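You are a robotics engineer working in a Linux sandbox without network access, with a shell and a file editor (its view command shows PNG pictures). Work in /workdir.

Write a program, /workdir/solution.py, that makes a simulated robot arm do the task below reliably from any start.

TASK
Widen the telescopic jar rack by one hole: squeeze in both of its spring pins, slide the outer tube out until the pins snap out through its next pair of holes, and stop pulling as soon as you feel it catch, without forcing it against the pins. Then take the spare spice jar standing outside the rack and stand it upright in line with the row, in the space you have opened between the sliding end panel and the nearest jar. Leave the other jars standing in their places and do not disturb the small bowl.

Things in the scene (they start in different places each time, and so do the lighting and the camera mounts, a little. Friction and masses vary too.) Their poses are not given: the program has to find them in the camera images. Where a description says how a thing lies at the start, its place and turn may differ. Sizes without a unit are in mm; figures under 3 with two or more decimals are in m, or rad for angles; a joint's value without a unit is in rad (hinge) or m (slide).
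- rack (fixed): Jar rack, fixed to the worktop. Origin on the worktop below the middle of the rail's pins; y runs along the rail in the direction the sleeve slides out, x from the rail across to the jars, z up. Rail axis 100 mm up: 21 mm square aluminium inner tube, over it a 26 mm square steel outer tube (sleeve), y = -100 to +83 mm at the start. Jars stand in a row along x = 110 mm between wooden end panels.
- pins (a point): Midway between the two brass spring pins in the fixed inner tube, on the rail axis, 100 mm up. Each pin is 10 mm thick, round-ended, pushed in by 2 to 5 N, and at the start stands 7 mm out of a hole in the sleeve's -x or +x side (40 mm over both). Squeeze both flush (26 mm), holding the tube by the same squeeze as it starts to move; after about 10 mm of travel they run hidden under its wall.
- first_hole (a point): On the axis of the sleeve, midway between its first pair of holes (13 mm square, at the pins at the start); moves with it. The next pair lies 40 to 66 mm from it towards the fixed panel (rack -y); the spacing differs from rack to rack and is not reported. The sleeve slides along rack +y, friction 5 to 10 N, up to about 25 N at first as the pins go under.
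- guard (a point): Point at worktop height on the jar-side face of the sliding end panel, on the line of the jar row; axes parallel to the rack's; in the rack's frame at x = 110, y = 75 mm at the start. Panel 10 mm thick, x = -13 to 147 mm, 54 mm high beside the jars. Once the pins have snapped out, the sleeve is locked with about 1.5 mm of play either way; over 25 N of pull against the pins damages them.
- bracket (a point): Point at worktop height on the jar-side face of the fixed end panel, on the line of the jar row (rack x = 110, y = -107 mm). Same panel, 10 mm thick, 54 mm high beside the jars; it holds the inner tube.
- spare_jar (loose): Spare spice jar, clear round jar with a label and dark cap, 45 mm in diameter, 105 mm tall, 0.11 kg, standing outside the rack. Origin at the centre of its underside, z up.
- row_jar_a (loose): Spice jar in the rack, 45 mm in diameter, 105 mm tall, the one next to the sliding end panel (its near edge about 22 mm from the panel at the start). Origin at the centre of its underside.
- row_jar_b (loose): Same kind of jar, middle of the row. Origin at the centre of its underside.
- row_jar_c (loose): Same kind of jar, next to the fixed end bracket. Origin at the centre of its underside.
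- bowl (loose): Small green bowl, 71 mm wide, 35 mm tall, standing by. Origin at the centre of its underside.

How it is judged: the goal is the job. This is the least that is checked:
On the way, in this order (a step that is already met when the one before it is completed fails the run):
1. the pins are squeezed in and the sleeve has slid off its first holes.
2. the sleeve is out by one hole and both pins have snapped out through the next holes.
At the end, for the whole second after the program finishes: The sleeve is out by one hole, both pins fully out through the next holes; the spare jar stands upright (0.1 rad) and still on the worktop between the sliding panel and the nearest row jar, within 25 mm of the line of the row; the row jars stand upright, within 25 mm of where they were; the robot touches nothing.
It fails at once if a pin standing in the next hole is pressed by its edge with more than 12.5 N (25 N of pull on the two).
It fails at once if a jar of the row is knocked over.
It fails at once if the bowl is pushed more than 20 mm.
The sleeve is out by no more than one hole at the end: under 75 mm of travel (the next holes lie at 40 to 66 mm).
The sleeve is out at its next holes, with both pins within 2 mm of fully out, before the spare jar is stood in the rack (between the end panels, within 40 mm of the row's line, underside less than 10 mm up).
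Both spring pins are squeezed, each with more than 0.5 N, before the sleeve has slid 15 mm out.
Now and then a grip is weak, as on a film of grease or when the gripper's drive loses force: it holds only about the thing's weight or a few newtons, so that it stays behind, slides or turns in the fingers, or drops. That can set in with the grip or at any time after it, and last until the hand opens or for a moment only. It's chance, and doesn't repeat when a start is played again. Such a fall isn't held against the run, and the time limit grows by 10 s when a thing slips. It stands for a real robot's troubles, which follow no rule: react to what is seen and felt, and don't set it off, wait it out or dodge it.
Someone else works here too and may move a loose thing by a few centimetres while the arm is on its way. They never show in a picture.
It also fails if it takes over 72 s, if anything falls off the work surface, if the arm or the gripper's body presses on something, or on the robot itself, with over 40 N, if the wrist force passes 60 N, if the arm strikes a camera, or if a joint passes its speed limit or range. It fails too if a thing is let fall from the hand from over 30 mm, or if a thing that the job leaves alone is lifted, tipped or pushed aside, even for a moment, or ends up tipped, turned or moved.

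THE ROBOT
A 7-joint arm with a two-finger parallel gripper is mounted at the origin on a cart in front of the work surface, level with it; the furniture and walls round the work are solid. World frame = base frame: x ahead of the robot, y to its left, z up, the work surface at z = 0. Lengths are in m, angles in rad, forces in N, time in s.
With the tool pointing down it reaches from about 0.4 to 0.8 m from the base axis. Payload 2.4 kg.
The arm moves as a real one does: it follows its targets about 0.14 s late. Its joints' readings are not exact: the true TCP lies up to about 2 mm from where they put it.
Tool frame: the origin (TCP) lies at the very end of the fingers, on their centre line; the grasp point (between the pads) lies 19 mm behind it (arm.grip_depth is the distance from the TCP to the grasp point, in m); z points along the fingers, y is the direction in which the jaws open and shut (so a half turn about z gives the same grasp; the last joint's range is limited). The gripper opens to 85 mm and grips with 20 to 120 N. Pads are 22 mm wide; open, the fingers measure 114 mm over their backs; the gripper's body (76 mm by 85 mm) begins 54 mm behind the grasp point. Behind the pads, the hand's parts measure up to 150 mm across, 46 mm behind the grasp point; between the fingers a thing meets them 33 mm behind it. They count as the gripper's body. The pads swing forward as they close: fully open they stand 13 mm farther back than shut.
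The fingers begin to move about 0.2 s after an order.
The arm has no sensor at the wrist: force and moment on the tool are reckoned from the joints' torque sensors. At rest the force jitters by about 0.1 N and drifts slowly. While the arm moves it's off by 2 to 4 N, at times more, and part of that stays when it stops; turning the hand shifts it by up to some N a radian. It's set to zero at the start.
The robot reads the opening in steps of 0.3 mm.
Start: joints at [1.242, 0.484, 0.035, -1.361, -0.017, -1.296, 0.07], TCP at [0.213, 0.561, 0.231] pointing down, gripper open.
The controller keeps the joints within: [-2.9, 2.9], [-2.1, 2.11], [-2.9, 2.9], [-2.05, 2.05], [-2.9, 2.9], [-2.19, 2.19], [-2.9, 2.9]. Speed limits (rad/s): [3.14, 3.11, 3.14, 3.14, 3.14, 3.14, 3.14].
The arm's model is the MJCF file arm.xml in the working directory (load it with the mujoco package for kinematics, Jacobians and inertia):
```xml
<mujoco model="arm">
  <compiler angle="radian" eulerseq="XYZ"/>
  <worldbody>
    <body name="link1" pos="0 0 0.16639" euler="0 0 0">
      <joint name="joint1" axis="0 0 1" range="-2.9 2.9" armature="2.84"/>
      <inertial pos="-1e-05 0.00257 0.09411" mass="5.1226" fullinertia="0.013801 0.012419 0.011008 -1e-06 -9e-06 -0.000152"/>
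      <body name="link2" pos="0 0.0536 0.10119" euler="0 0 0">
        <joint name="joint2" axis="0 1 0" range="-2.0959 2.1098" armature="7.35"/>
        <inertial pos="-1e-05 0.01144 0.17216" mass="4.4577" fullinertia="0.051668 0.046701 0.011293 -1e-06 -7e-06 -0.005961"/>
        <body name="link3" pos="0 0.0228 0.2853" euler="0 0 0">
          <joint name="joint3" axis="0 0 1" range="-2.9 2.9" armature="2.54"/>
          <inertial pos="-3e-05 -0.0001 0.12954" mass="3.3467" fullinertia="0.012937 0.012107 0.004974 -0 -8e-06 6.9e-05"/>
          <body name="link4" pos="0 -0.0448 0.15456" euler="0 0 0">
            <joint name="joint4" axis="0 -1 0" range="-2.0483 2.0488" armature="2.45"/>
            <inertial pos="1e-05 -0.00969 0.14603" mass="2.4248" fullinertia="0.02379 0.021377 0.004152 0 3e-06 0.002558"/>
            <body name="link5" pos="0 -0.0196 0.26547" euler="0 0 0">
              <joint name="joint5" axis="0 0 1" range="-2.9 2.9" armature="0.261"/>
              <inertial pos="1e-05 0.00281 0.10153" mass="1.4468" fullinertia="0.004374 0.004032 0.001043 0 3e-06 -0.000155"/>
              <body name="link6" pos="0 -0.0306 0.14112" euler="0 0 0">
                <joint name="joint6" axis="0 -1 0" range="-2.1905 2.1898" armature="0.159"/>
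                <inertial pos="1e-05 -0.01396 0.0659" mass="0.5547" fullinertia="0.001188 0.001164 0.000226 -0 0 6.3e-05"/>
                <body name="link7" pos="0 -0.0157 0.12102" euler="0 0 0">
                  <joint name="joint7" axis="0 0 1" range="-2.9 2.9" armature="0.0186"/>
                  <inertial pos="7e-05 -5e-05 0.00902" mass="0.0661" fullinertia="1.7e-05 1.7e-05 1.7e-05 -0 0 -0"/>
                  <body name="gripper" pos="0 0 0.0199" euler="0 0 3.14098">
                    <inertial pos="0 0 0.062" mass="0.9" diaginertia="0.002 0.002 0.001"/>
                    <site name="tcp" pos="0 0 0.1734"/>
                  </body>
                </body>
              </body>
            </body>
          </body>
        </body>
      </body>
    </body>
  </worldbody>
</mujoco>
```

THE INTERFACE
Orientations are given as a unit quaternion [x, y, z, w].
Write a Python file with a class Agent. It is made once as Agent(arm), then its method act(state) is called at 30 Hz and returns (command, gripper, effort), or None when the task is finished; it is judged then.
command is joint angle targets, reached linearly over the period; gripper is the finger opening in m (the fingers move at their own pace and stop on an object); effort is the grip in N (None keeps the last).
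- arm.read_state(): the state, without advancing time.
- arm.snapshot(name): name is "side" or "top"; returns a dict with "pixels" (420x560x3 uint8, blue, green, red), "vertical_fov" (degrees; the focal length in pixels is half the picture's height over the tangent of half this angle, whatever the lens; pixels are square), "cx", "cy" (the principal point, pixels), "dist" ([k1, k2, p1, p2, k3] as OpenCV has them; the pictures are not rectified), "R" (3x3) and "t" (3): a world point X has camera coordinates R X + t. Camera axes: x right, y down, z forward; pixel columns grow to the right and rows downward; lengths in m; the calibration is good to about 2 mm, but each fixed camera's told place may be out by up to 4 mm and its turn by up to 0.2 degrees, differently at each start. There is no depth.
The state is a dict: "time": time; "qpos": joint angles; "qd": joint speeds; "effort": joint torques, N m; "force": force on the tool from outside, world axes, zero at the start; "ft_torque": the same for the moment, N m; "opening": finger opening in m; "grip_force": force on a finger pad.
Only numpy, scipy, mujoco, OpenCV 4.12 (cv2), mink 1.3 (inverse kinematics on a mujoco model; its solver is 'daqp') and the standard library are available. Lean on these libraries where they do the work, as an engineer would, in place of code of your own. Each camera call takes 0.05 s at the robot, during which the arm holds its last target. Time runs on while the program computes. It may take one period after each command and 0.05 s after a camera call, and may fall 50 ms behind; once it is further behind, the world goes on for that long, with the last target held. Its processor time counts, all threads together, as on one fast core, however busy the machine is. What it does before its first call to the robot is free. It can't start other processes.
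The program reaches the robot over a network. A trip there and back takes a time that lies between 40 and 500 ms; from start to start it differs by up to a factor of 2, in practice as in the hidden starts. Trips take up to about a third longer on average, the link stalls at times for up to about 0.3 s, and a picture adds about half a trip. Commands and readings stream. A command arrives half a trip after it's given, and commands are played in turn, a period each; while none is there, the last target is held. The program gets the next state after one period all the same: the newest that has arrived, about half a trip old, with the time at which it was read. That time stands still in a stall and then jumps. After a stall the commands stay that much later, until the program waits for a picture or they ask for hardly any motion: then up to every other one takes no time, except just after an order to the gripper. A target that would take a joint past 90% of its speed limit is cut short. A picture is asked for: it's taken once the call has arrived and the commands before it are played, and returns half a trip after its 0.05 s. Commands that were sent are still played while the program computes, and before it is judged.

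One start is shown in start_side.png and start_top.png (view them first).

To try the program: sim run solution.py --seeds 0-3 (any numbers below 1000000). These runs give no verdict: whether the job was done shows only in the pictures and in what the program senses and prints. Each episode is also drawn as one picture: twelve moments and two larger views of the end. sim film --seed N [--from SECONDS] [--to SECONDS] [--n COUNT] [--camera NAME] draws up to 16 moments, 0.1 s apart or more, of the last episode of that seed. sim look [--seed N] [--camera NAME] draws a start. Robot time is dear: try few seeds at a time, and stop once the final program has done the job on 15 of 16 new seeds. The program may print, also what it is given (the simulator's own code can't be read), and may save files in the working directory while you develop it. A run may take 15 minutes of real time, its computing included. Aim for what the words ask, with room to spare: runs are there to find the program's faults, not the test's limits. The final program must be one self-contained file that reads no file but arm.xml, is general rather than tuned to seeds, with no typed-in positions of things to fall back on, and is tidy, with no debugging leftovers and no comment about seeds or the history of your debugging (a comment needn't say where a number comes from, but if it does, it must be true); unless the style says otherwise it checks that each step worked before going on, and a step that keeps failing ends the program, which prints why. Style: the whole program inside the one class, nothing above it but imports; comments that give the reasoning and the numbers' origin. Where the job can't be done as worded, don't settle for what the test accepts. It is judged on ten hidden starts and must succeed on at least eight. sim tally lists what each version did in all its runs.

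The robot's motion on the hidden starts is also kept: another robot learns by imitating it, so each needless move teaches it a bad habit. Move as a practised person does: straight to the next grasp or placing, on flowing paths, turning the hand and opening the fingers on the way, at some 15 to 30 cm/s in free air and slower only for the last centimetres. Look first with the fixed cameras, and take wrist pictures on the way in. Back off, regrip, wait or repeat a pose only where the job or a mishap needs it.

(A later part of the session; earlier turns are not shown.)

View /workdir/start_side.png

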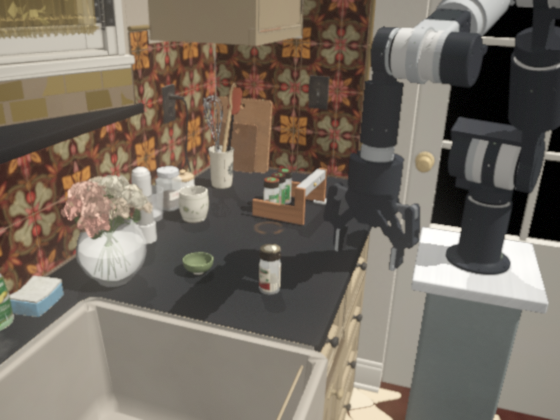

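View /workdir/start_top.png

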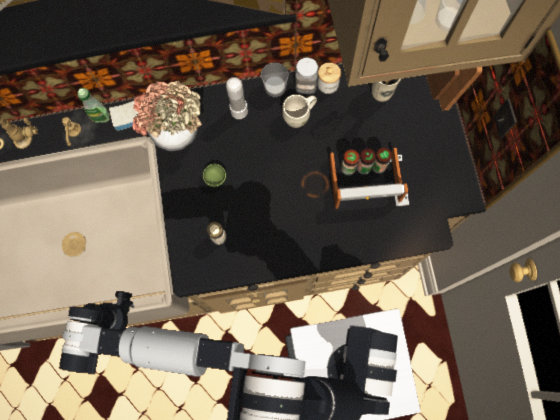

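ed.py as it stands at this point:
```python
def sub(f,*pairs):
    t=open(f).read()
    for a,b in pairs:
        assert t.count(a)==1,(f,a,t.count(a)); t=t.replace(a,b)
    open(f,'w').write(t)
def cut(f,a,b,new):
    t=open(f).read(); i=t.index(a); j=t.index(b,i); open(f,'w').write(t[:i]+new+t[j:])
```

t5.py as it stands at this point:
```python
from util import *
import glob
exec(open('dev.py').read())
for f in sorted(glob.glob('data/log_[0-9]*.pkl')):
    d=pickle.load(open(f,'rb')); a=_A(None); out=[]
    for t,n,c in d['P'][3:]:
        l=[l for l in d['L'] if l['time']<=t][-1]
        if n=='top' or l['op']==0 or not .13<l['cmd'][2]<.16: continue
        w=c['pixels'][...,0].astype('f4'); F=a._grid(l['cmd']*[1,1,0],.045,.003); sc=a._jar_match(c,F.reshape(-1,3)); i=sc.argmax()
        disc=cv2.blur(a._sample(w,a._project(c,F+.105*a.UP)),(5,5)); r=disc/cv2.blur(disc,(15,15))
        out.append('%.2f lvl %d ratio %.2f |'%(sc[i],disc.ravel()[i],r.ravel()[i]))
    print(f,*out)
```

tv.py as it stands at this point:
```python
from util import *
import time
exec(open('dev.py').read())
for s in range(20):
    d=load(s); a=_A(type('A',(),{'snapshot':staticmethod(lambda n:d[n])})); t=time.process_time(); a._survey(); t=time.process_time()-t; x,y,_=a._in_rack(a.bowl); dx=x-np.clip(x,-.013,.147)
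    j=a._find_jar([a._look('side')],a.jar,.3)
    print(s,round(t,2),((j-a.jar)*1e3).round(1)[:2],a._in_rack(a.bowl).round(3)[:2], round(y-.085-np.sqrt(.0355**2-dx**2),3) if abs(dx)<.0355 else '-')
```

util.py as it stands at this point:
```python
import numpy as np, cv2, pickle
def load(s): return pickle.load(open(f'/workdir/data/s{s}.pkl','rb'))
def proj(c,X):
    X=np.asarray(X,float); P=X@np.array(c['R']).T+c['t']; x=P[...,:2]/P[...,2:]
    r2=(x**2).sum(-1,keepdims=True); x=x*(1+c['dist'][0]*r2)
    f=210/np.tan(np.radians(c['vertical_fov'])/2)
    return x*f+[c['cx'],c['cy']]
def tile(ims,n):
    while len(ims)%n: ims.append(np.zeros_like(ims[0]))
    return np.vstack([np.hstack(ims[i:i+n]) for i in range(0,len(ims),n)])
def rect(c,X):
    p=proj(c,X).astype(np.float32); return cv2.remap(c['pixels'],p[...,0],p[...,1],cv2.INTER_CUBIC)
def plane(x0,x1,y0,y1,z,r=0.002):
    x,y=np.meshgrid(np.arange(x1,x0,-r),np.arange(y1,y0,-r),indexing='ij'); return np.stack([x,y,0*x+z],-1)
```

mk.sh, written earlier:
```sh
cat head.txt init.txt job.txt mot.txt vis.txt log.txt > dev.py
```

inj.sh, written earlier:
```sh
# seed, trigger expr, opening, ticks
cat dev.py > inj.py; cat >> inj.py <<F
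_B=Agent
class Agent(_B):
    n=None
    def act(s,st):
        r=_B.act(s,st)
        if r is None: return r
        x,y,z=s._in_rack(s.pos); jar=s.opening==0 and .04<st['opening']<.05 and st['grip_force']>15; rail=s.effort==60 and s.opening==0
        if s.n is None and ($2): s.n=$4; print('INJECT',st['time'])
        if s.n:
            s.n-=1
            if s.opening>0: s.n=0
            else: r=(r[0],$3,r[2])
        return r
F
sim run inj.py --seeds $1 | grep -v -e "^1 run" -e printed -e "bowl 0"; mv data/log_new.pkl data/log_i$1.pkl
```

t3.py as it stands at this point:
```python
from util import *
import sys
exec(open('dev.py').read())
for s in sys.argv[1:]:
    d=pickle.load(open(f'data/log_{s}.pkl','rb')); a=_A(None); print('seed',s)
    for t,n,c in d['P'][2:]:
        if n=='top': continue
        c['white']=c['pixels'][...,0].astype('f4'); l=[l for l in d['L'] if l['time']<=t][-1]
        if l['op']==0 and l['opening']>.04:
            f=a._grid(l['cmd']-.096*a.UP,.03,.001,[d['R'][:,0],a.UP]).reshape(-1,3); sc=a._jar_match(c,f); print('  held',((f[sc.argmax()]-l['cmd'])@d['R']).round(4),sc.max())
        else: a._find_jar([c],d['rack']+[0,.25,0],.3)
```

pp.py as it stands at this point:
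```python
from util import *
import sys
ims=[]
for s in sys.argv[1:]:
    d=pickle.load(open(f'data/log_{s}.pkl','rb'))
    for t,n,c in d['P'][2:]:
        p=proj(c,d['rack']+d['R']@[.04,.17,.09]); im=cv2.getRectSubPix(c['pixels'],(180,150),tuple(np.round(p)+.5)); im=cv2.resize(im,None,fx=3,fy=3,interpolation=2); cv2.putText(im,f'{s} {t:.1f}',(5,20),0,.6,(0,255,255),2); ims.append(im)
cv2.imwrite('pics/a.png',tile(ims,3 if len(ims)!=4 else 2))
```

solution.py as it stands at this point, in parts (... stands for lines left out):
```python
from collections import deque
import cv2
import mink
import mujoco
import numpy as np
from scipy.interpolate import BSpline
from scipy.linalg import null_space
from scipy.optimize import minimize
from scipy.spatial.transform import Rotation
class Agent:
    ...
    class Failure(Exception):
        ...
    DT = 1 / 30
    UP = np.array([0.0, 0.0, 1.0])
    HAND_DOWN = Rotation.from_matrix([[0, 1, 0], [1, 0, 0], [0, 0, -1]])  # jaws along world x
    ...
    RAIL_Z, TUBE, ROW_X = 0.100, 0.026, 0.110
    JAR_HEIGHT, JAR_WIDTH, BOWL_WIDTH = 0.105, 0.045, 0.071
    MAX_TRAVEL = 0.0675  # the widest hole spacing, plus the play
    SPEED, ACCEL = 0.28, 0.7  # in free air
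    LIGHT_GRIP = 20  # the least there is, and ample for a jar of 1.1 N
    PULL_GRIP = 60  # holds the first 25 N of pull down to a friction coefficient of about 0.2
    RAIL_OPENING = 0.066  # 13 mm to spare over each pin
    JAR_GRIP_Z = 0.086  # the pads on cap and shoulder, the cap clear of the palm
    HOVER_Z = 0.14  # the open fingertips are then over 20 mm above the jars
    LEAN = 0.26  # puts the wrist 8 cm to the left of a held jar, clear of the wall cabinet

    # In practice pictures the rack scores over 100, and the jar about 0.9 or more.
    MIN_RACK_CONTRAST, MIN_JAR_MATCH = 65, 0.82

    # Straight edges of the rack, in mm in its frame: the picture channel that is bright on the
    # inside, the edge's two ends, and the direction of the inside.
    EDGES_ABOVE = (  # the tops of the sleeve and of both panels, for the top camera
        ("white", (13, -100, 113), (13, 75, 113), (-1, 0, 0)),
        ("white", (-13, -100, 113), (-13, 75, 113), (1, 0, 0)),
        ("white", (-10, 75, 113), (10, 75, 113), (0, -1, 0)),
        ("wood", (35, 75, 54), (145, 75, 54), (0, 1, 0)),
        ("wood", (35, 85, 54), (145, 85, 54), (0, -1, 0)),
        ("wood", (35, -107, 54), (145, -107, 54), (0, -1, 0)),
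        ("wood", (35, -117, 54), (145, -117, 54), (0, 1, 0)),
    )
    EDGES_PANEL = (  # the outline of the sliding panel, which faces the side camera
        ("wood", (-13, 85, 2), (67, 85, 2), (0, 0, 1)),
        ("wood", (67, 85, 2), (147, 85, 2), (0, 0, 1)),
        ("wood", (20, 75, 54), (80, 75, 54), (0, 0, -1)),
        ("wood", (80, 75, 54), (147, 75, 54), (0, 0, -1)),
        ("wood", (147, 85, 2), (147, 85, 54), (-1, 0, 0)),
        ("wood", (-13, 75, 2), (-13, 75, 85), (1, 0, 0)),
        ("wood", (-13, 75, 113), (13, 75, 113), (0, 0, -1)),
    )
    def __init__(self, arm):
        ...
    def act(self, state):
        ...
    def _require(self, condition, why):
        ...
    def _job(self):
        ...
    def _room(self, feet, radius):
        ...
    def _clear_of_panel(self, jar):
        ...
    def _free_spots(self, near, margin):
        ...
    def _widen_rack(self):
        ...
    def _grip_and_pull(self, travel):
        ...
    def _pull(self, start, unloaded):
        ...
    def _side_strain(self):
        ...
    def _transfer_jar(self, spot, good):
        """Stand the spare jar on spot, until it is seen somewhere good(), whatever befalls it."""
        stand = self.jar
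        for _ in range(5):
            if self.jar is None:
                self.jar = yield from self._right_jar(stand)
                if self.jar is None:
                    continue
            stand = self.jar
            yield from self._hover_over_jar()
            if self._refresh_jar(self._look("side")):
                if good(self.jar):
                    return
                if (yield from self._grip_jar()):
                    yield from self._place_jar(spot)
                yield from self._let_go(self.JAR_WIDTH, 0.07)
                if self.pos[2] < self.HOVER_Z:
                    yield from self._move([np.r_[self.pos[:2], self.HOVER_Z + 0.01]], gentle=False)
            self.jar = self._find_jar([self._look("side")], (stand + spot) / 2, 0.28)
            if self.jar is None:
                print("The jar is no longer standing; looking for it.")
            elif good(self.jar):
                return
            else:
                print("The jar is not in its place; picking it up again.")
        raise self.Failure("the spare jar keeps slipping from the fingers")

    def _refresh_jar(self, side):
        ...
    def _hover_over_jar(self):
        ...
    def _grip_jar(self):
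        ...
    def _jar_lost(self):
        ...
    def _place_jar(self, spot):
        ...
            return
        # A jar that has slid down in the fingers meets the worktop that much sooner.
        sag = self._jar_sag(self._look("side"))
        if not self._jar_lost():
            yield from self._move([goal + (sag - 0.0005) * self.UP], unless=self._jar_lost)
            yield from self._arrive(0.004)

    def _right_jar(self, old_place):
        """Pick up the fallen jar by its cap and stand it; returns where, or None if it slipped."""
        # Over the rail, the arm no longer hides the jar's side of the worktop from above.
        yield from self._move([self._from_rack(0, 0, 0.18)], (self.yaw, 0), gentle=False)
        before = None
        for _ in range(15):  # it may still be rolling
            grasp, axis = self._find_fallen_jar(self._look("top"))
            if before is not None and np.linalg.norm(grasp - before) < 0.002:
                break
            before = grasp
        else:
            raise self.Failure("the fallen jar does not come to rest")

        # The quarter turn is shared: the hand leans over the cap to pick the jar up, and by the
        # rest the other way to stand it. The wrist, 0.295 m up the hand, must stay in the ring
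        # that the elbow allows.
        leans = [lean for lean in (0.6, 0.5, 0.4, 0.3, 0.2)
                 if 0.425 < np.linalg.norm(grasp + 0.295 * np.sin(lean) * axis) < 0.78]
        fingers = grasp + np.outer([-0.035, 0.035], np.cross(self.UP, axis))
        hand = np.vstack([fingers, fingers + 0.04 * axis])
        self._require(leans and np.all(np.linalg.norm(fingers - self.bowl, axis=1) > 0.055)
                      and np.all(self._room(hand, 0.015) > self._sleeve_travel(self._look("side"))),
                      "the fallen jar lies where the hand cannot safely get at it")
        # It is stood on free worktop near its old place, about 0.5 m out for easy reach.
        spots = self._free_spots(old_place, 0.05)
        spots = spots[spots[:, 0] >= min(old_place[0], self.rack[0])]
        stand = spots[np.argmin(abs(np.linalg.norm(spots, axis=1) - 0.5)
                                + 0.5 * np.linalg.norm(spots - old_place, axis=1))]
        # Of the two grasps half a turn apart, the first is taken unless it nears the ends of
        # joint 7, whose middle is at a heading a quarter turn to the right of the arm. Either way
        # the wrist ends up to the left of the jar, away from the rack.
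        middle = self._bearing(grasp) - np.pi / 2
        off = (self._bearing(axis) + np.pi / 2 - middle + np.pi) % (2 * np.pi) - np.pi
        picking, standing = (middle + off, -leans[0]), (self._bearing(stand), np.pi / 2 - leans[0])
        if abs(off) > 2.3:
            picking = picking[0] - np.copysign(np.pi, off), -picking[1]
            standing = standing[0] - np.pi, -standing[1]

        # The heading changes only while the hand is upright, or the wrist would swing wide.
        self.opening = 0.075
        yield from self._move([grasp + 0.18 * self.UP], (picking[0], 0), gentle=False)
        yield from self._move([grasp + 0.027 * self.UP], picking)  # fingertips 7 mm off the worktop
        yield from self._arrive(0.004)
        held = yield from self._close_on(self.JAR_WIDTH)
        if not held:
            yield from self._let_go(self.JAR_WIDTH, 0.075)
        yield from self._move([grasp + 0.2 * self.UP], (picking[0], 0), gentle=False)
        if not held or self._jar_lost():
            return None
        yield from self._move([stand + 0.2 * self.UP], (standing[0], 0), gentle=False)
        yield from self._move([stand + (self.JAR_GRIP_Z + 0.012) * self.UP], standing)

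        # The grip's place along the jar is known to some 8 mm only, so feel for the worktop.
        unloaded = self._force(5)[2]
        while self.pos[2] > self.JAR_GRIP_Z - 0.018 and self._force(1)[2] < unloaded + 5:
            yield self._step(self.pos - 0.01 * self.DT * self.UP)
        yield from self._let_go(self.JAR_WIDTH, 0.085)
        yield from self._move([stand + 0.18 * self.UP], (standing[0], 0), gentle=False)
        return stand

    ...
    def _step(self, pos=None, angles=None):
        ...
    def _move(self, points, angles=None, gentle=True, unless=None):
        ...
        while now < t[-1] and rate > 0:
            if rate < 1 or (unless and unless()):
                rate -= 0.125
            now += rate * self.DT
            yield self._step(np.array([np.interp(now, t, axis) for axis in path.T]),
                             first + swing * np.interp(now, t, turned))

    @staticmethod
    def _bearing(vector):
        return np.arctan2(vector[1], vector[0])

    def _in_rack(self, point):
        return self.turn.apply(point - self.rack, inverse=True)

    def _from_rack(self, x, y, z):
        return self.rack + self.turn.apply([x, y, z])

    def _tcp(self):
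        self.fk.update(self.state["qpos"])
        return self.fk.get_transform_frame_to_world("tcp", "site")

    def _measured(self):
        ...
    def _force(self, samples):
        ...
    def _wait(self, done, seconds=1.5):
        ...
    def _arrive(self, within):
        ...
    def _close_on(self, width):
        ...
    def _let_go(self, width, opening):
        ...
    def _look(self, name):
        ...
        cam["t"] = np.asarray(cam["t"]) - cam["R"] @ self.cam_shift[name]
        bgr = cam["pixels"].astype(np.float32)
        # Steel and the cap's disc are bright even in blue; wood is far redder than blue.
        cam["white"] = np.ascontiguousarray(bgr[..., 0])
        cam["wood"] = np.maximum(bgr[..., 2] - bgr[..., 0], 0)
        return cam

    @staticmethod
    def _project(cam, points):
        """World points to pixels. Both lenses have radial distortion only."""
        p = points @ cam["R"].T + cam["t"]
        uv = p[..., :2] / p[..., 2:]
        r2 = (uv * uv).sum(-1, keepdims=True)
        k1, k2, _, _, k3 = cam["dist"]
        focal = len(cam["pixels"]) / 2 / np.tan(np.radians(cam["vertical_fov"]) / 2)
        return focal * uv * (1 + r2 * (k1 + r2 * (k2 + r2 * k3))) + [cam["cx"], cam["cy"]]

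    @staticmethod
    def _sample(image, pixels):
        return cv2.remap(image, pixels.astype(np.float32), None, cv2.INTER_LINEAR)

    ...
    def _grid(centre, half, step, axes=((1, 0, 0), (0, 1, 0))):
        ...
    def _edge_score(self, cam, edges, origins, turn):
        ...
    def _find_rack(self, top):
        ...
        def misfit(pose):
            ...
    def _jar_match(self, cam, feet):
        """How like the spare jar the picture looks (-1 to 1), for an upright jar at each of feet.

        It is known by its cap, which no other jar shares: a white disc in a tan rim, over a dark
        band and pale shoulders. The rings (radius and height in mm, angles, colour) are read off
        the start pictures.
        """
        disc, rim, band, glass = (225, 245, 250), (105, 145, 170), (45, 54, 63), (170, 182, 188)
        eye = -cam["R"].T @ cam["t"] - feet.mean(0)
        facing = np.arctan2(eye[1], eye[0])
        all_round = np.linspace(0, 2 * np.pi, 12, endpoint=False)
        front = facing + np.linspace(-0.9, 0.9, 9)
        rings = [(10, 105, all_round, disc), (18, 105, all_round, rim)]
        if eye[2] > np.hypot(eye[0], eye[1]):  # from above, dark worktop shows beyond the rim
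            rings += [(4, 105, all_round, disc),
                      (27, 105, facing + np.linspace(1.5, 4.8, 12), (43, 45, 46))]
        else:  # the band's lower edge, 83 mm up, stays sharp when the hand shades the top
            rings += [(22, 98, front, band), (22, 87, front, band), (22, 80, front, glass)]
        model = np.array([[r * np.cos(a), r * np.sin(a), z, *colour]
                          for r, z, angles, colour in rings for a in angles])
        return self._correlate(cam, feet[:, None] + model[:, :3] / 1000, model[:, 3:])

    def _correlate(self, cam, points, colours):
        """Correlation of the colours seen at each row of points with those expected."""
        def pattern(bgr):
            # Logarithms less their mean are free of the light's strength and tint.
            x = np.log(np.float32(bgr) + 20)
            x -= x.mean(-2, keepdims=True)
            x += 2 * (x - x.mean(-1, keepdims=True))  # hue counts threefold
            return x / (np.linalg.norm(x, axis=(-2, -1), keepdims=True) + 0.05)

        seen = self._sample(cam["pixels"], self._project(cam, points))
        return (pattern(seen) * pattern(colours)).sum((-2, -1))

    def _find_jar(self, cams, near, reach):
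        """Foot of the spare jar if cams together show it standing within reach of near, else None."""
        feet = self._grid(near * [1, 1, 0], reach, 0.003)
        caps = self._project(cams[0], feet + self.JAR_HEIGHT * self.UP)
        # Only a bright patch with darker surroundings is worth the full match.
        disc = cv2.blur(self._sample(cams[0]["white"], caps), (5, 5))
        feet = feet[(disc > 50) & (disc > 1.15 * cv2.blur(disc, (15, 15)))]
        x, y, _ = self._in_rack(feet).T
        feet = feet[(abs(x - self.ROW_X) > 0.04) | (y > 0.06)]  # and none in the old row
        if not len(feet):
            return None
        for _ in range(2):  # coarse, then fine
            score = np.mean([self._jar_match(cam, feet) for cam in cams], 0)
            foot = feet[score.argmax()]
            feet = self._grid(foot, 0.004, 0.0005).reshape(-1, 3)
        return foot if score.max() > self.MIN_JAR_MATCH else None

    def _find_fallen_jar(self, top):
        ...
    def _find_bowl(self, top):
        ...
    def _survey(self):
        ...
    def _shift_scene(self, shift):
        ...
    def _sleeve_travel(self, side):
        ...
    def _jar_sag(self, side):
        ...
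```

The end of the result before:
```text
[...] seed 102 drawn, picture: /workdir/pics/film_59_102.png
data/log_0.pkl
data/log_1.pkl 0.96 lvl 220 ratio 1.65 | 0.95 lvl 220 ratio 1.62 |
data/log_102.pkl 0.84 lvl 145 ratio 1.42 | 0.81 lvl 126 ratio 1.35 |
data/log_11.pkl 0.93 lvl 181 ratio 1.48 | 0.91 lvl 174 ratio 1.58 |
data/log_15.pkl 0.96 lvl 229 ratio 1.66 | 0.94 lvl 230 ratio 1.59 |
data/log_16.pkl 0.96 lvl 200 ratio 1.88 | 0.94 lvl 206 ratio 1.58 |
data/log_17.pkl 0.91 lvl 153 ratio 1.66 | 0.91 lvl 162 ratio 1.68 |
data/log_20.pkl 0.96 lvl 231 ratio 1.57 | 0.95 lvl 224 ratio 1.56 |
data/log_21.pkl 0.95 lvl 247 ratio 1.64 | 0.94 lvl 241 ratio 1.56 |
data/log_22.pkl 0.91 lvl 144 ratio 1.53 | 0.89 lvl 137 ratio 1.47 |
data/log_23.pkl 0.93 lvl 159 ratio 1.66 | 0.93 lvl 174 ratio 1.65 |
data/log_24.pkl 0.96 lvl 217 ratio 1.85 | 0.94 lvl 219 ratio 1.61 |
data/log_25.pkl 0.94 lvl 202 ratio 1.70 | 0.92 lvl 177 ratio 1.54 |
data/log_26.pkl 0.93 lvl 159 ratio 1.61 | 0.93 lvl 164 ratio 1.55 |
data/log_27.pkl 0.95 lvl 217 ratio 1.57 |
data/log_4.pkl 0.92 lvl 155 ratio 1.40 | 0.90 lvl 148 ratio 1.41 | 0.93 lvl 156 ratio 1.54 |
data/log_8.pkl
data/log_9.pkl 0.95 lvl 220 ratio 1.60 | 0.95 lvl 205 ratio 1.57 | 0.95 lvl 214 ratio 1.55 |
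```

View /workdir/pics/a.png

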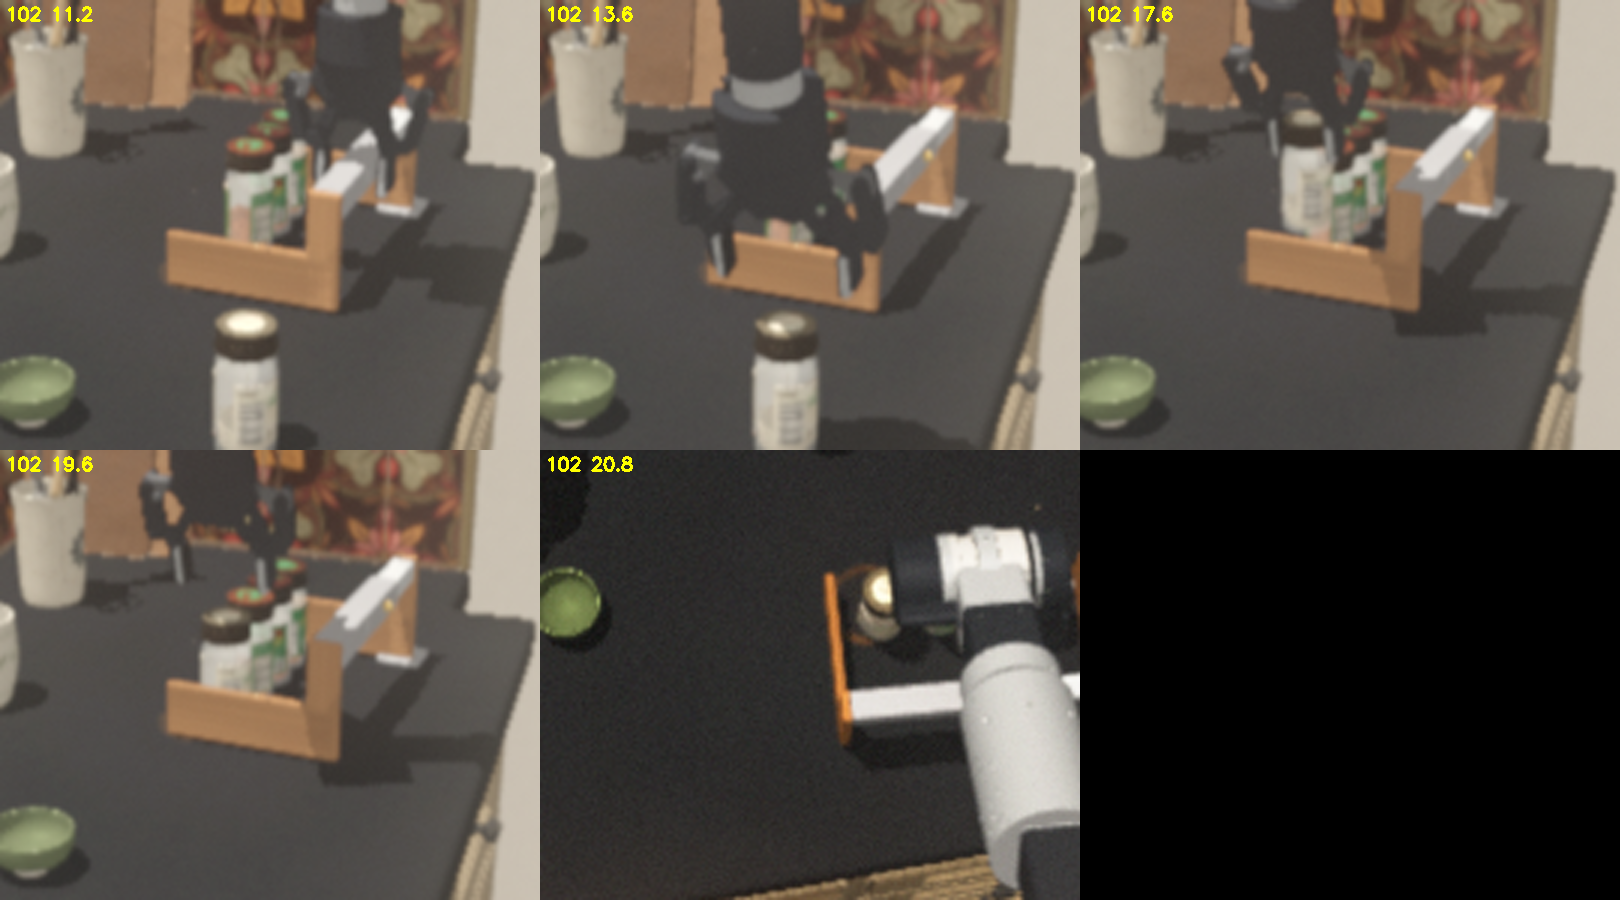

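```bash
cd /workdir; python - <<'E'
from ed import *
sub('vis.txt',("        return self._correlate(cam, feet[:, None] + model[:, :3] / 1000, model[:, 3:])\n",
"""        lit = model[:, 3:]
        shaded = np.where(model[:, 2:3] == 105, 0.55 * lit, lit)  # the top in the hand's shadow
        seen = self._sample(cam["pixels"], self._project(cam, feet[:, None] + model[:, :3] / 1000))
        return np.tensordot(self._pattern(seen), self._pattern([lit, shaded]), [(1, 2)] * 2).max(1)
"""),('"""Foot of the spare jar if cams together show it standing within reach of near, else None."""','"""Foot of the spare jar if cams show it standing within reach of near, else None."""'))
cut('vis.txt','    def _correlate','    def _find_jar','''    @staticmethod
    def _pattern(bgr):
        """Rows of colours made ready to correlate, free of the light's strength and tint."""
        x = np.log(np.float32(bgr) + 20)
        x -= x.mean(-2, keepdims=True)
        x += 2 * (x - x.mean(-1, keepdims=True))  # hue counts threefold
        return x / (np.linalg.norm(x, axis=(-2, -1), keepdims=True) + 0.05)

''')
sub('job.txt',('''        # Over the rail, the arm no longer hides the jar's side of the worktop from above.
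        yield from self._move([self._from_rack(0, 0, 0.18)], (self.yaw, 0), gentle=False)
''',''),
('''                self.jar = yield from self._right_jar(stand)
                if self.jar is None:
                    continue
''','''                self.jar = yield from self._recover_jar(stand, spot)
                if self.jar is None:
                    continue
                if good(self.jar):
                    return
'''),
('''            if self.jar is None:
                print("The jar is no longer standing; looking for it.")
            elif good(self.jar):
                return
            else:
                print("The jar is not in its place; picking it up again.")
''','''            if self.jar is not None and good(self.jar):
                return
            print("The jar is not seen in its place; going back for it.")
'''),
("    def _right_jar(self",'''    def _recover_jar(self, old_place, spot):
        """Find the jar that went missing on its way; returns where it then stands, or None."""
        # Over the rail, the arm neither shades nor hides the jar's side of the worktop.
        yield from self._move([self._from_rack(0, 0, 0.18)], (self.yaw, 0), gentle=False)
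        jar = self._find_jar([self._look("side")], (old_place + spot) / 2, 0.28)
        if jar is None:
            print("The jar has fallen over.")
            jar = yield from self._right_jar(old_place)
        return jar

    def _right_jar(self'''))
E
sh mk.sh; awk 'length>100{print FILENAME": "FNR}' solution.py; python t5.py | cut -c1-120 | head -9
sed -i "s/a=_A(None); print('seed',s)/a=_A(None); a.rack=d['rack']; a.turn=Rotation.from_matrix(d['R']); print('seed',s)/" t3.py; python t3.py 102 i25 i26 i23 i18 22| awk '{print $1,$(NF-1),$NF}' | paste -s; python tv.py | grep "jar 2" | awk '{print $(NF-1),$NF}' | paste -s
sh inj.sh 19 "jar and z>.16" 0.05 9
```

```text
data/log_0.pkl
data/log_1.pkl 0.96 lvl 220 ratio 1.65 | 0.95 lvl 220 ratio 1.62 |
data/log_102.pkl 0.87 lvl 145 ratio 1.42 | 0.88 lvl 128 ratio 1.37 |
data/log_11.pkl 0.93 lvl 181 ratio 1.48 | 0.91 lvl 174 ratio 1.58 |
data/log_15.pkl 0.96 lvl 229 ratio 1.66 | 0.94 lvl 230 ratio 1.59 |
data/log_16.pkl 0.96 lvl 200 ratio 1.88 | 0.94 lvl 206 ratio 1.58 |
data/log_17.pkl 0.91 lvl 153 ratio 1.66 | 0.91 lvl 162 ratio 1.68 |
data/log_20.pkl 0.96 lvl 231 ratio 1.57 | 0.95 lvl 224 ratio 1.56 |
data/log_21.pkl 0.95 lvl 247 ratio 1.64 | 0.94 lvl 241 ratio 1.56 |
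seed seed 102	jar 0.96 0.64	jar 0.87 0.63	held ] 0.8477315	jar 0.88 0.64	seed seed i25	jar 0.96 0.8	jar 0.94 0.69	jar 0.69 0.66	seed seed i26	jar 0.96 0.68	jar 0.93 0.68	jar 0.71 0.68	jar 0.66 0.65	seed seed i23	jar 0.95 0.66	jar 0.93 0.65	jar 0.67 0.66	jar 0.68 0.66	jar 0.95 0.66	held -0.082] 0.8698984	jar 0.93 0.66	seed seed i18	jar 0.96 0.76	jar 0.92 0.66	jar 0.67 0.66	jar 0.8 0.66	jar 0.93 0.73	held -0.082] 0.7788246	jar 0.91 0.74	seed seed 22	jar 0.96 0.66	jar 0.92 0.65	held -0.081] 0.9126722	jar 0.9 0.66

seed 19: ran (40.28 s, 0.39 s of it while the program computed)
  peaks (forces smoothed over 0.04 s; joint_speed as a share of its limit): {'wrist_N': 26.45, 'joint_speed': 0.53}
    jar 2 [0.4892 0.3588 0.    ] 0.97 0.66
    dx [-0.0018 -0.0021  0.1004]
    catch 8.919344197960754 12.025573805780793 0.4250000000000007 0.04427436747011744
    10.2667 locked camera 0.0495 felt 0.0497
    jar 1 [0.4879 0.3586 0.    ] 0.96 0.68
    jar 1 [0.4884 0.3581 0.    ] 0.96 0.54
    INJECT 14.1917
    jar 1 [0.4747 0.4836 0.    ] 0.81 0.66
    The jar is not seen in its place; going back for it.
    jar 1 [0.3842 0.2976 0.    ] 0.75 0.67
    The jar has fallen over.
    fallen [0.41952705 0.3789798  0.        ] [ 0.9701425  -0.24253571  0.        ] 0.047537006 0.0848875 [[ 5.  4.  4.  5.  6.  7.]
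     [24. 22. 22. 24. 21. 22.]]
    fallen [0.41976237 0.38092095 0.        ] [ 0.9701425  -0.24253562  0.        ] 0.047537006 0.084402405 [[ 3.  6.  5.  1.  3.  4.]
     [20. 23. 24. 22. 22. 23.]]
    jar 1 [0.4989 0.2746 0.    ] 0.96 0.44
    sag -0.001 0.59
    jar 1 [0.6237 0.0956 0.    ] 0.95 0.83
    Done: sleeve out by 50 mm, jar at x = 111, y = 89 mm.
seed 19 drawn, picture: /workdir/pics/film_60_19.png
Traceback (most recent call last):
  File "/workdir/tv.py", line 5, in <module>
    d=load(s); a=_A(type('A',(),{'snapshot':staticmethod(lambda n:d[n])})); t=time.process_time(); a._survey(); t=time.process_time()-t; x,y,_=a._in_rack(a.bowl); dx=x-np.clip(x,-.013,.147)
                                                                                                   ~~~~~~~~~^^
  File "<string>", line 680, in _survey
  File "<string>", line 506, in _look
AttributeError: type object 'A' has no attribute 'read_state'
```

```bash
cd /workdir; python - <<'E'
from ed import *
cut('head.txt','    # In practice pictures','\n    # Straight edges','''    MIN_RACK_CONTRAST = 65  # the rack scores over 100 in practice pictures
    # There a standing jar scores from 0.87 (in shadow) to 0.97, and a lying one up to 0.81. Less
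    # is asked of a match just where the jar is expected.
    MIN_JAR_MATCH, MIN_EXPECTED_MATCH = 0.85, 0.75
''')
sub('vis.txt',("        return foot if score.max() > self.MIN_JAR_MATCH else None","""        expected = np.linalg.norm(foot - near) < 0.012
        needed = self.MIN_EXPECTED_MATCH if expected else self.MIN_JAR_MATCH
        return foot if score.max() > needed else None"""),
("""        # Only a bright patch with darker surroundings is worth the full match.
""","""        # Only the patches that are brightest against their surroundings are worth the full match.
"""),
("        feet = feet[(disc > 50) & (disc > 1.15 * cv2.blur(disc, (15, 15)))]\n","""        contrast = (disc / (cv2.blur(disc, (15, 15)) + 20)).ravel()
        allf = feet.reshape(-1, 3) #DBG
        feet = feet.reshape(-1, 3)[np.argsort(-contrast)[:min(8000, contrast.size // 5)]]
"""),("""        if not len(feet):
            return None
""",""),('print("jar", len(cams),','print("jar", len(cams), "rank", (contrast > contrast[np.linalg.norm(allf-foot,axis=1).argmin()]).sum(),'))
sub('job.txt',("(stand + spot) / 2, 0.28","spot, 0.55"),("(old_place + spot) / 2, 0.28","spot, 0.55"))
E
sh mk.sh; sed -i "s/{'snapshot'/{'read_state':staticmethod(lambda:0),'snapshot'/" tv.py; sed -i 's/\[0,.25,0\],.3)/[0.1,.09,0],.55)/' t3.py
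python tv.py | grep "jar 2" | awk '{print $4,$(NF-1),$NF}' | paste -s; python t3.py 102 i25 i26 i19 i18 22 4 11 17| grep jar | awk '{print $4,$(NF-1),$NF}' | paste -s;  awk 'length>100' solution.py
```

```text
43 0.97 0.66	31 0.97 0.64	68 0.96 0.62	19 0.97 0.64	60 0.97 0.67	111 0.96 0.7	135 0.96 0.66	42 0.97 0.67	48 0.96 0.66	55 0.96 0.68	72 0.97 0.65	9 0.97 0.7	88 0.96 0.71	24 0.97 0.67	32 0.96 0.64	119 0.97 0.69	51 0.97 0.65	54 0.96 0.69	102 0.97 0.69	26 0.97 0.65
46 0.96 0.84	308 0.87 0.68	671 0.88 0.86	10 0.96 0.84	6 0.94 0.69	11338 0.69 0.68	70 0.96 0.71	127 0.93 0.71	9733 0.72 0.69	9352 0.72 0.68	20 0.96 0.69	11 0.96 0.69	6118 0.74 0.7	168 0.71 0.69	221 0.7 0.69	15 0.96 0.73	8 0.95 0.71	37 0.96 0.72	167 0.92 0.73	9408 0.73 0.69	9220 0.73 0.7	683 0.93 0.73	329 0.91 0.72	6 0.96 0.7	92 0.92 0.69	116 0.9 0.69	181 0.94 0.69	431 0.92 0.69	61 0.95 0.69	470 0.9 0.69	130 0.93 0.69	112 0.93 0.64	110 0.93 0.64	25 0.92 0.72	21 0.95 0.68	1 0.91 0.73	2 0.91 0.68
```

```bash
cd /workdir; sed -i 's/        if far.any(): second = score\[far\].max() #DBG/        if far.any(): second = score[far].max(); second > .74 and print("RIVAL", second, feet[far][score[far].argmax()], self._in_rack(feet[far][score[far].argmax()])) #DBG/' vis.txt; sh mk.sh; python t3.py 102 i25 i26 i19 i18 i23 22 4 11 17 1 9 15 16 20 21 23 24 25 26 | grep RIVAL
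```

```text
RIVAL 0.8380587 [0.09127227 0.08622364 0.        ] [-0.34514374  0.14019199  0.        ]
RIVAL 0.86409605 [0.13627227 0.11922364 0.        ] [-0.30288918  0.17664129  0.        ]
RIVAL 0.83778375 [0.08444924 0.07850527 0.        ] [-0.34019643  0.17881664  0.        ]
RIVAL 0.7945657 [0.4642759  0.56832952 0.        ] [-0.10317375  0.62050961  0.        ]
RIVAL 0.796133 [0.4642759  0.56832952 0.        ] [-0.10317375  0.62050961  0.        ]
RIVAL 0.7605964 [0.33005683 0.57047071 0.        ] [-0.07867138  0.45156153  0.        ]
RIVAL 0.7461046 [0.33005683 0.57347071 0.        ] [-0.07814967  0.45451582  0.        ]
RIVAL 0.7989043 [0.46426822 0.56833072 0.        ] [-0.10317375  0.62050961  0.        ]
RIVAL 0.7540684 [0.13669405 0.23609566 0.        ] [-0.33672817  0.29517137  0.        ]
RIVAL 0.8386596 [0.08445942 0.07850472 0.        ] [-0.34019643  0.17881664  0.        ]
```

```bash
cd /workdir; python - <<'E'
from ed import *
sub('vis.txt',("        feet = feet[(abs(x - self.ROW_X) > 0.04) | (y > 0.06)]  # and none in the old row\n","""        # The row's jars and the robot's own base are the nearest look-alikes: leave them out.
        in_row = (abs(x - self.ROW_X) < 0.04) & (y < 0.06)
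        feet = feet[~in_row & (np.linalg.norm(feet, axis=1) > 0.33)]
"""))
E
sh mk.sh; grep -n -i -e dbg -e seed solution.py; sim run solution.py --seeds 200-207 | grep -v -e drawn -e printed; sim run solution.py --seeds 208-215 | grep -v -e drawn -e printed
```

```text
seed 200: ran (19.81 s, 0.23 s of it while the program computed)
  peaks (forces smoothed over 0.04 s; joint_speed as a share of its limit): {'wrist_N': 22.75, 'joint_speed': 0.26}
    Done: sleeve out by 56 mm, jar at x = 113, y = 90 mm.
seed 201: ran (20.64 s, 0.23 s of it while the program computed)
  peaks (forces smoothed over 0.04 s; joint_speed as a share of its limit): {'wrist_N': 26.01, 'joint_speed': 0.34}
    Done: sleeve out by 59 mm, jar at x = 111, y = 93 mm.
seed 202: ran (18.94 s, 0.22 s of it while the program computed)
  peaks (forces smoothed over 0.04 s; joint_speed as a share of its limit): {'wrist_N': 29.29, 'joint_speed': 0.31}
    Done: sleeve out by 49 mm, jar at x = 111, y = 88 mm.
seed 203: ran (20.18 s, 0.26 s of it while the program computed)
  peaks (forces smoothed over 0.04 s; joint_speed as a share of its limit): {'wrist_N': 21.91, 'joint_speed': 0.27}; upsets: ['spare_jar was moved 23 mm at 11.4 s']
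    Done: sleeve out by 50 mm, jar at x = 113, y = 86 mm.
seed 204: ran (17.63 s, 0.21 s of it while the program computed)
  peaks (forces smoothed over 0.04 s; joint_speed as a share of its limit): {'wrist_N': 24.9, 'joint_speed': 0.24}
    Done: sleeve out by 42 mm, jar at x = 114, y = 84 mm.
seed 205: ran (20.62 s, 0.24 s of it while the program computed)
  peaks (forces smoothed over 0.04 s; joint_speed as a share of its limit): {'wrist_N': 23.55, 'joint_speed': 0.23}; upsets: ['spare_jar was moved 21 mm at 11.9 s']
    Done: sleeve out by 52 mm, jar at x = 111, y = 93 mm.
seed 206: ran (22.55 s, 0.2 s of it while the program computed)
  peaks (forces smoothed over 0.04 s; joint_speed as a share of its limit): {'wrist_N': 19.4, 'joint_speed': 0.27}; upsets: ['spare_jar was moved 22 mm at 13.8 s']
    Done: sleeve out by 65 mm, jar at x = 112, y = 95 mm.
seed 207: ran (20.34 s, 0.23 s of it while the program computed)
  peaks (forces smoothed over 0.04 s; joint_speed as a share of its limit): {'wrist_N': 22.63, 'joint_speed': 0.29}; upsets: ['spare_jar was moved 16 mm at 1.4 s']
    Done: sleeve out by 62 mm, jar at x = 111, y = 95 mm.
8 run
seed 208: ran (21.88 s, 0.23 s of it while the program computed)
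  peaks (forces smoothed over 0.04 s; joint_speed as a share of its limit): {'wrist_N': 25.28, 'joint_speed': 0.27}
    Done: sleeve out by 66 mm, jar at x = 109, y = 96 mm.
seed 209: ran (19.02 s, 0.22 s of it while the program computed)
  peaks (forces smoothed over 0.04 s; joint_speed as a share of its limit): {'wrist_N': 22.14, 'joint_speed': 0.25}
    Done: sleeve out by 45 mm, jar at x = 111, y = 82 mm.
seed 210: ran (23.07 s, 0.28 s of it while the program computed)
  peaks (forces smoothed over 0.04 s; joint_speed as a share of its limit): {'wrist_N': 20.48, 'joint_speed': 0.27}; upsets: ['spare_jar was moved 23 mm at 2.2 s']
    The spare jar stands in the panel's way; setting it aside first.
    Done: sleeve out by 42 mm, jar at x = 113, y = 84 mm.
seed 211: ran (19.42 s, 0.23 s of it while the program computed)
  peaks (forces smoothed over 0.04 s; joint_speed as a share of its limit): {'wrist_N': 20.14, 'joint_speed': 0.31}; upsets: ['spare_jar was moved 22 mm at 6.3 s']
    Done: sleeve out by 50 mm, jar at x = 112, y = 88 mm.
seed 212: ran (19.31 s, 0.19 s of it while the program computed)
  peaks (forces smoothed over 0.04 s; joint_speed as a share of its limit): {'wrist_N': 22.88, 'joint_speed': 0.3}
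    Done: sleeve out by 46 mm, jar at x = 111, y = 88 mm.
seed 213: ran (18.75 s, 0.2 s of it while the program computed)
  peaks (forces smoothed over 0.04 s; joint_speed as a share of its limit): {'wrist_N': 22.65, 'joint_speed': 0.28}
    Done: sleeve out by 52 mm, jar at x = 111, y = 89 mm.
seed 214: ran (19.82 s, 0.24 s of it while the program computed)
  peaks (forces smoothed over 0.04 s; joint_speed as a share of its limit): {'wrist_N': 18.26, 'joint_speed': 0.3}; upsets: ['spare_jar was moved 24 mm at 11.5 s']
    Done: sleeve out by 53 mm, jar at x = 112, y = 89 mm.
seed 215: ran (19.71 s, 0.23 s of it while the program computed)
  peaks (forces smoothed over 0.04 s; joint_speed as a share of its limit): {'wrist_N': 31.6, 'joint_speed': 0.31}; upsets: ['spare_jar was moved 25 mm at 1.6 s']
    Done: sleeve out by 55 mm, jar at x = 110, y = 91 mm.
8 run
```

```bash
cd /workdir; python -c "
from util import *
import glob
ims=[]
for s in range(200,216):
    im=cv2.imread(glob.glob(f'pics/film_*_{s}.png')[0])[820:1000,790:1010]; im=cv2.convertScaleAbs(cv2.resize(im,None,fx=2,fy=2,interpolation=2),alpha=1.8); cv2.putText(im,str(s),(5,20),0,.7,(0,255,255),2); ims.append(im)
cv2.imwrite('pics/a.png',tile(ims,4))"; sim tally | tail -12; wc -l solution.py; grep -n "print(" solution.py; sed -n '/def _find_jar/,/def _find_fallen/p' solution.py
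```

View /workdir/pics/a.png

```text
version 10, inj.py: 1 runs, on seeds 26; peak wrist force 19 N, highest fall 39 mm, largest shift of a thing to be left alone 0 mm
version 11, inj.py: 1 runs, on seeds 26; peak wrist force 47 N, highest fall 47 mm, largest shift of a thing to be left alone 0 mm
version 12, inj.py: 1 runs, on seeds 26; peak wrist force 19 N, highest fall 46 mm, largest shift of a thing to be left alone 0 mm
version 13, inj.py: 1 runs, on seeds 23; peak wrist force 26 N, highest fall 51 mm, largest shift of a thing to be left alone 0 mm
version 14, inj.py: 1 runs, on seeds 18; peak wrist force 21 N, highest fall 67 mm, largest shift of a thing to be left alone 0 mm
version 15, inj.py: 1 runs, on seeds 6; peak wrist force 19 N, highest fall 0 mm, largest shift of a thing to be left alone 0 mm
version 16, inj.py: 1 runs, on seeds 18; peak wrist force 21 N, highest fall 67 mm, largest shift of a thing to be left alone 0 mm
version 17, inj.py: 1 runs, on seeds 23; peak wrist force 26 N, highest fall 69 mm, largest shift of a thing to be left alone 0 mm
version 18, solution.py: 8 runs, on seeds 100-107; peak wrist force 29 N, highest fall 0 mm, largest shift of a thing to be left alone 0 mm
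version 19, dev.py: 1 runs, on seeds 102; peak wrist force 29 N, highest fall 0 mm, largest shift of a thing to be left alone 0 mm
version 20, inj.py: 1 runs, on seeds 19; peak wrist force 26 N, highest fall 66 mm, largest shift of a thing to be left alone 0 mm
version 21, solution.py as it stands: 16 runs, on seeds 200-215; peak wrist force 32 N, highest fall 0 mm, largest shift of a thing to be left alone 0 mm
720 solution.py
88:            print(f"Stopped: {why}.")
105:            print("The spare jar stands in the panel's way; setting it aside first.")
114:        print(f"Done: sleeve out by {travel * 1000:.0f} mm, jar at x = {x:.0f}, y = {y:.0f} mm.")
161:            print(f"The sleeve {outcome} at {travel * 1000:.0f} mm; gripping again.")
277:            print("The jar is not seen in its place; going back for it.")
331:            print("The jar has fallen over.")
    def _find_jar(self, cams, near, reach):
        """Foot of the spare jar if cams show it standing within reach of near, else None."""
        feet = self._grid(near * [1, 1, 0], reach, 0.003)
        caps = self._project(cams[0], feet + self.JAR_HEIGHT * self.UP)
        # Only the patches that are brightest against their surroundings are worth the full match.
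        disc = cv2.blur(self._sample(cams[0]["white"], caps), (5, 5))
        contrast = (disc / (cv2.blur(disc, (15, 15)) + 20)).ravel()
        feet = feet.reshape(-1, 3)[np.argsort(-contrast)[:min(8000, contrast.size // 5)]]
        x, y, _ = self._in_rack(feet).T
        # The row's jars and the robot's own base are the nearest look-alikes: leave them out.
        in_row = (abs(x - self.ROW_X) < 0.04) & (y < 0.06)
        feet = feet[~in_row & (np.linalg.norm(feet, axis=1) > 0.33)]
        for _ in range(2):  # coarse, then fine
            score = np.mean([self._jar_match(cam, feet) for cam in cams], 0)
            foot = feet[score.argmax()]
            feet = self._grid(foot, 0.004, 0.0005).reshape(-1, 3)
        expected = np.linalg.norm(foot - near) < 0.012
        needed = self.MIN_EXPECTED_MATCH if expected else self.MIN_JAR_MATCH
        return foot if score.max() > needed else None

    def _find_fallen_jar(self, top):
```

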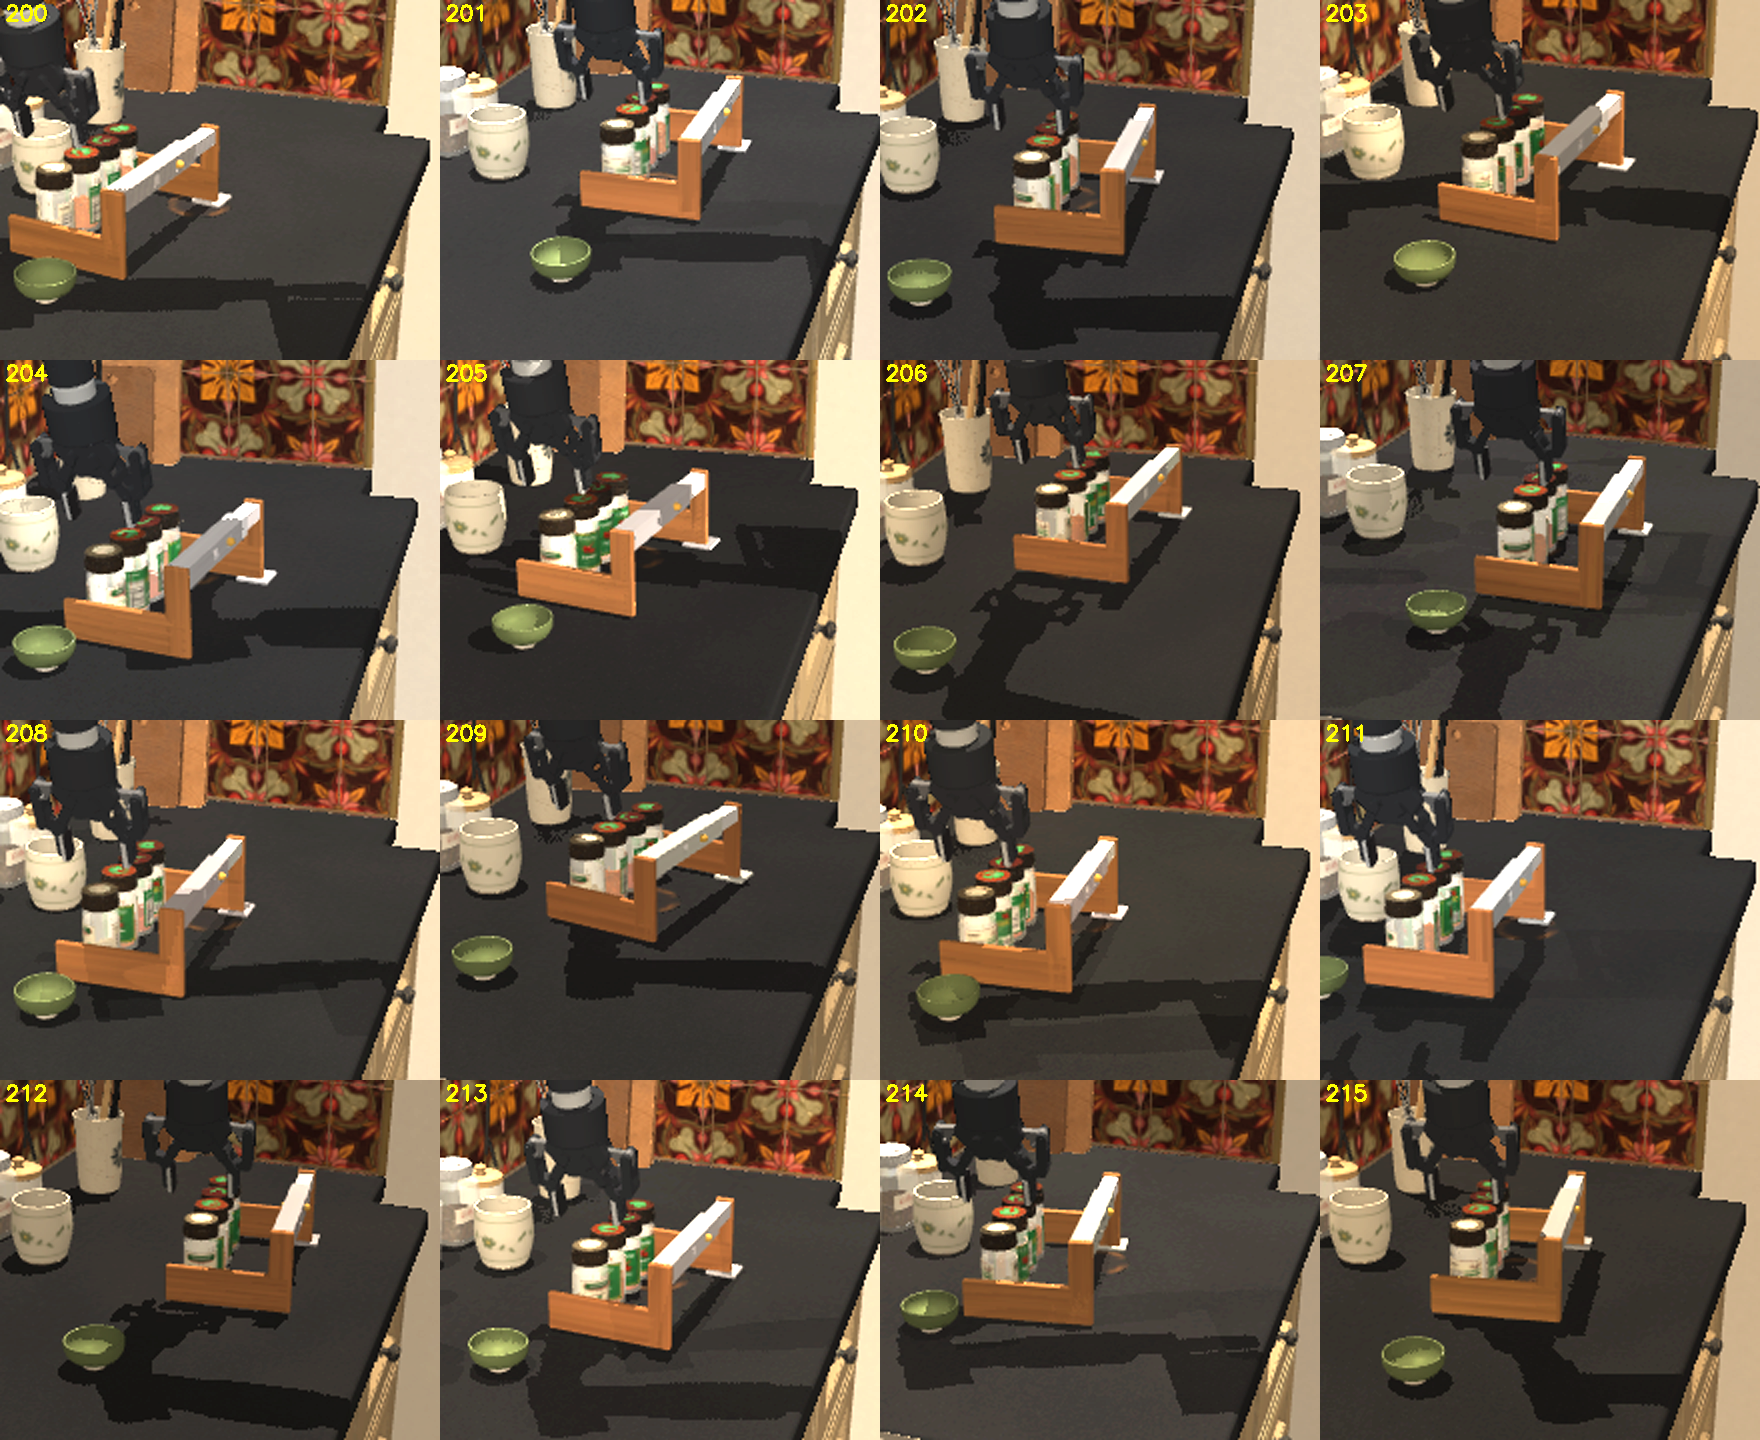

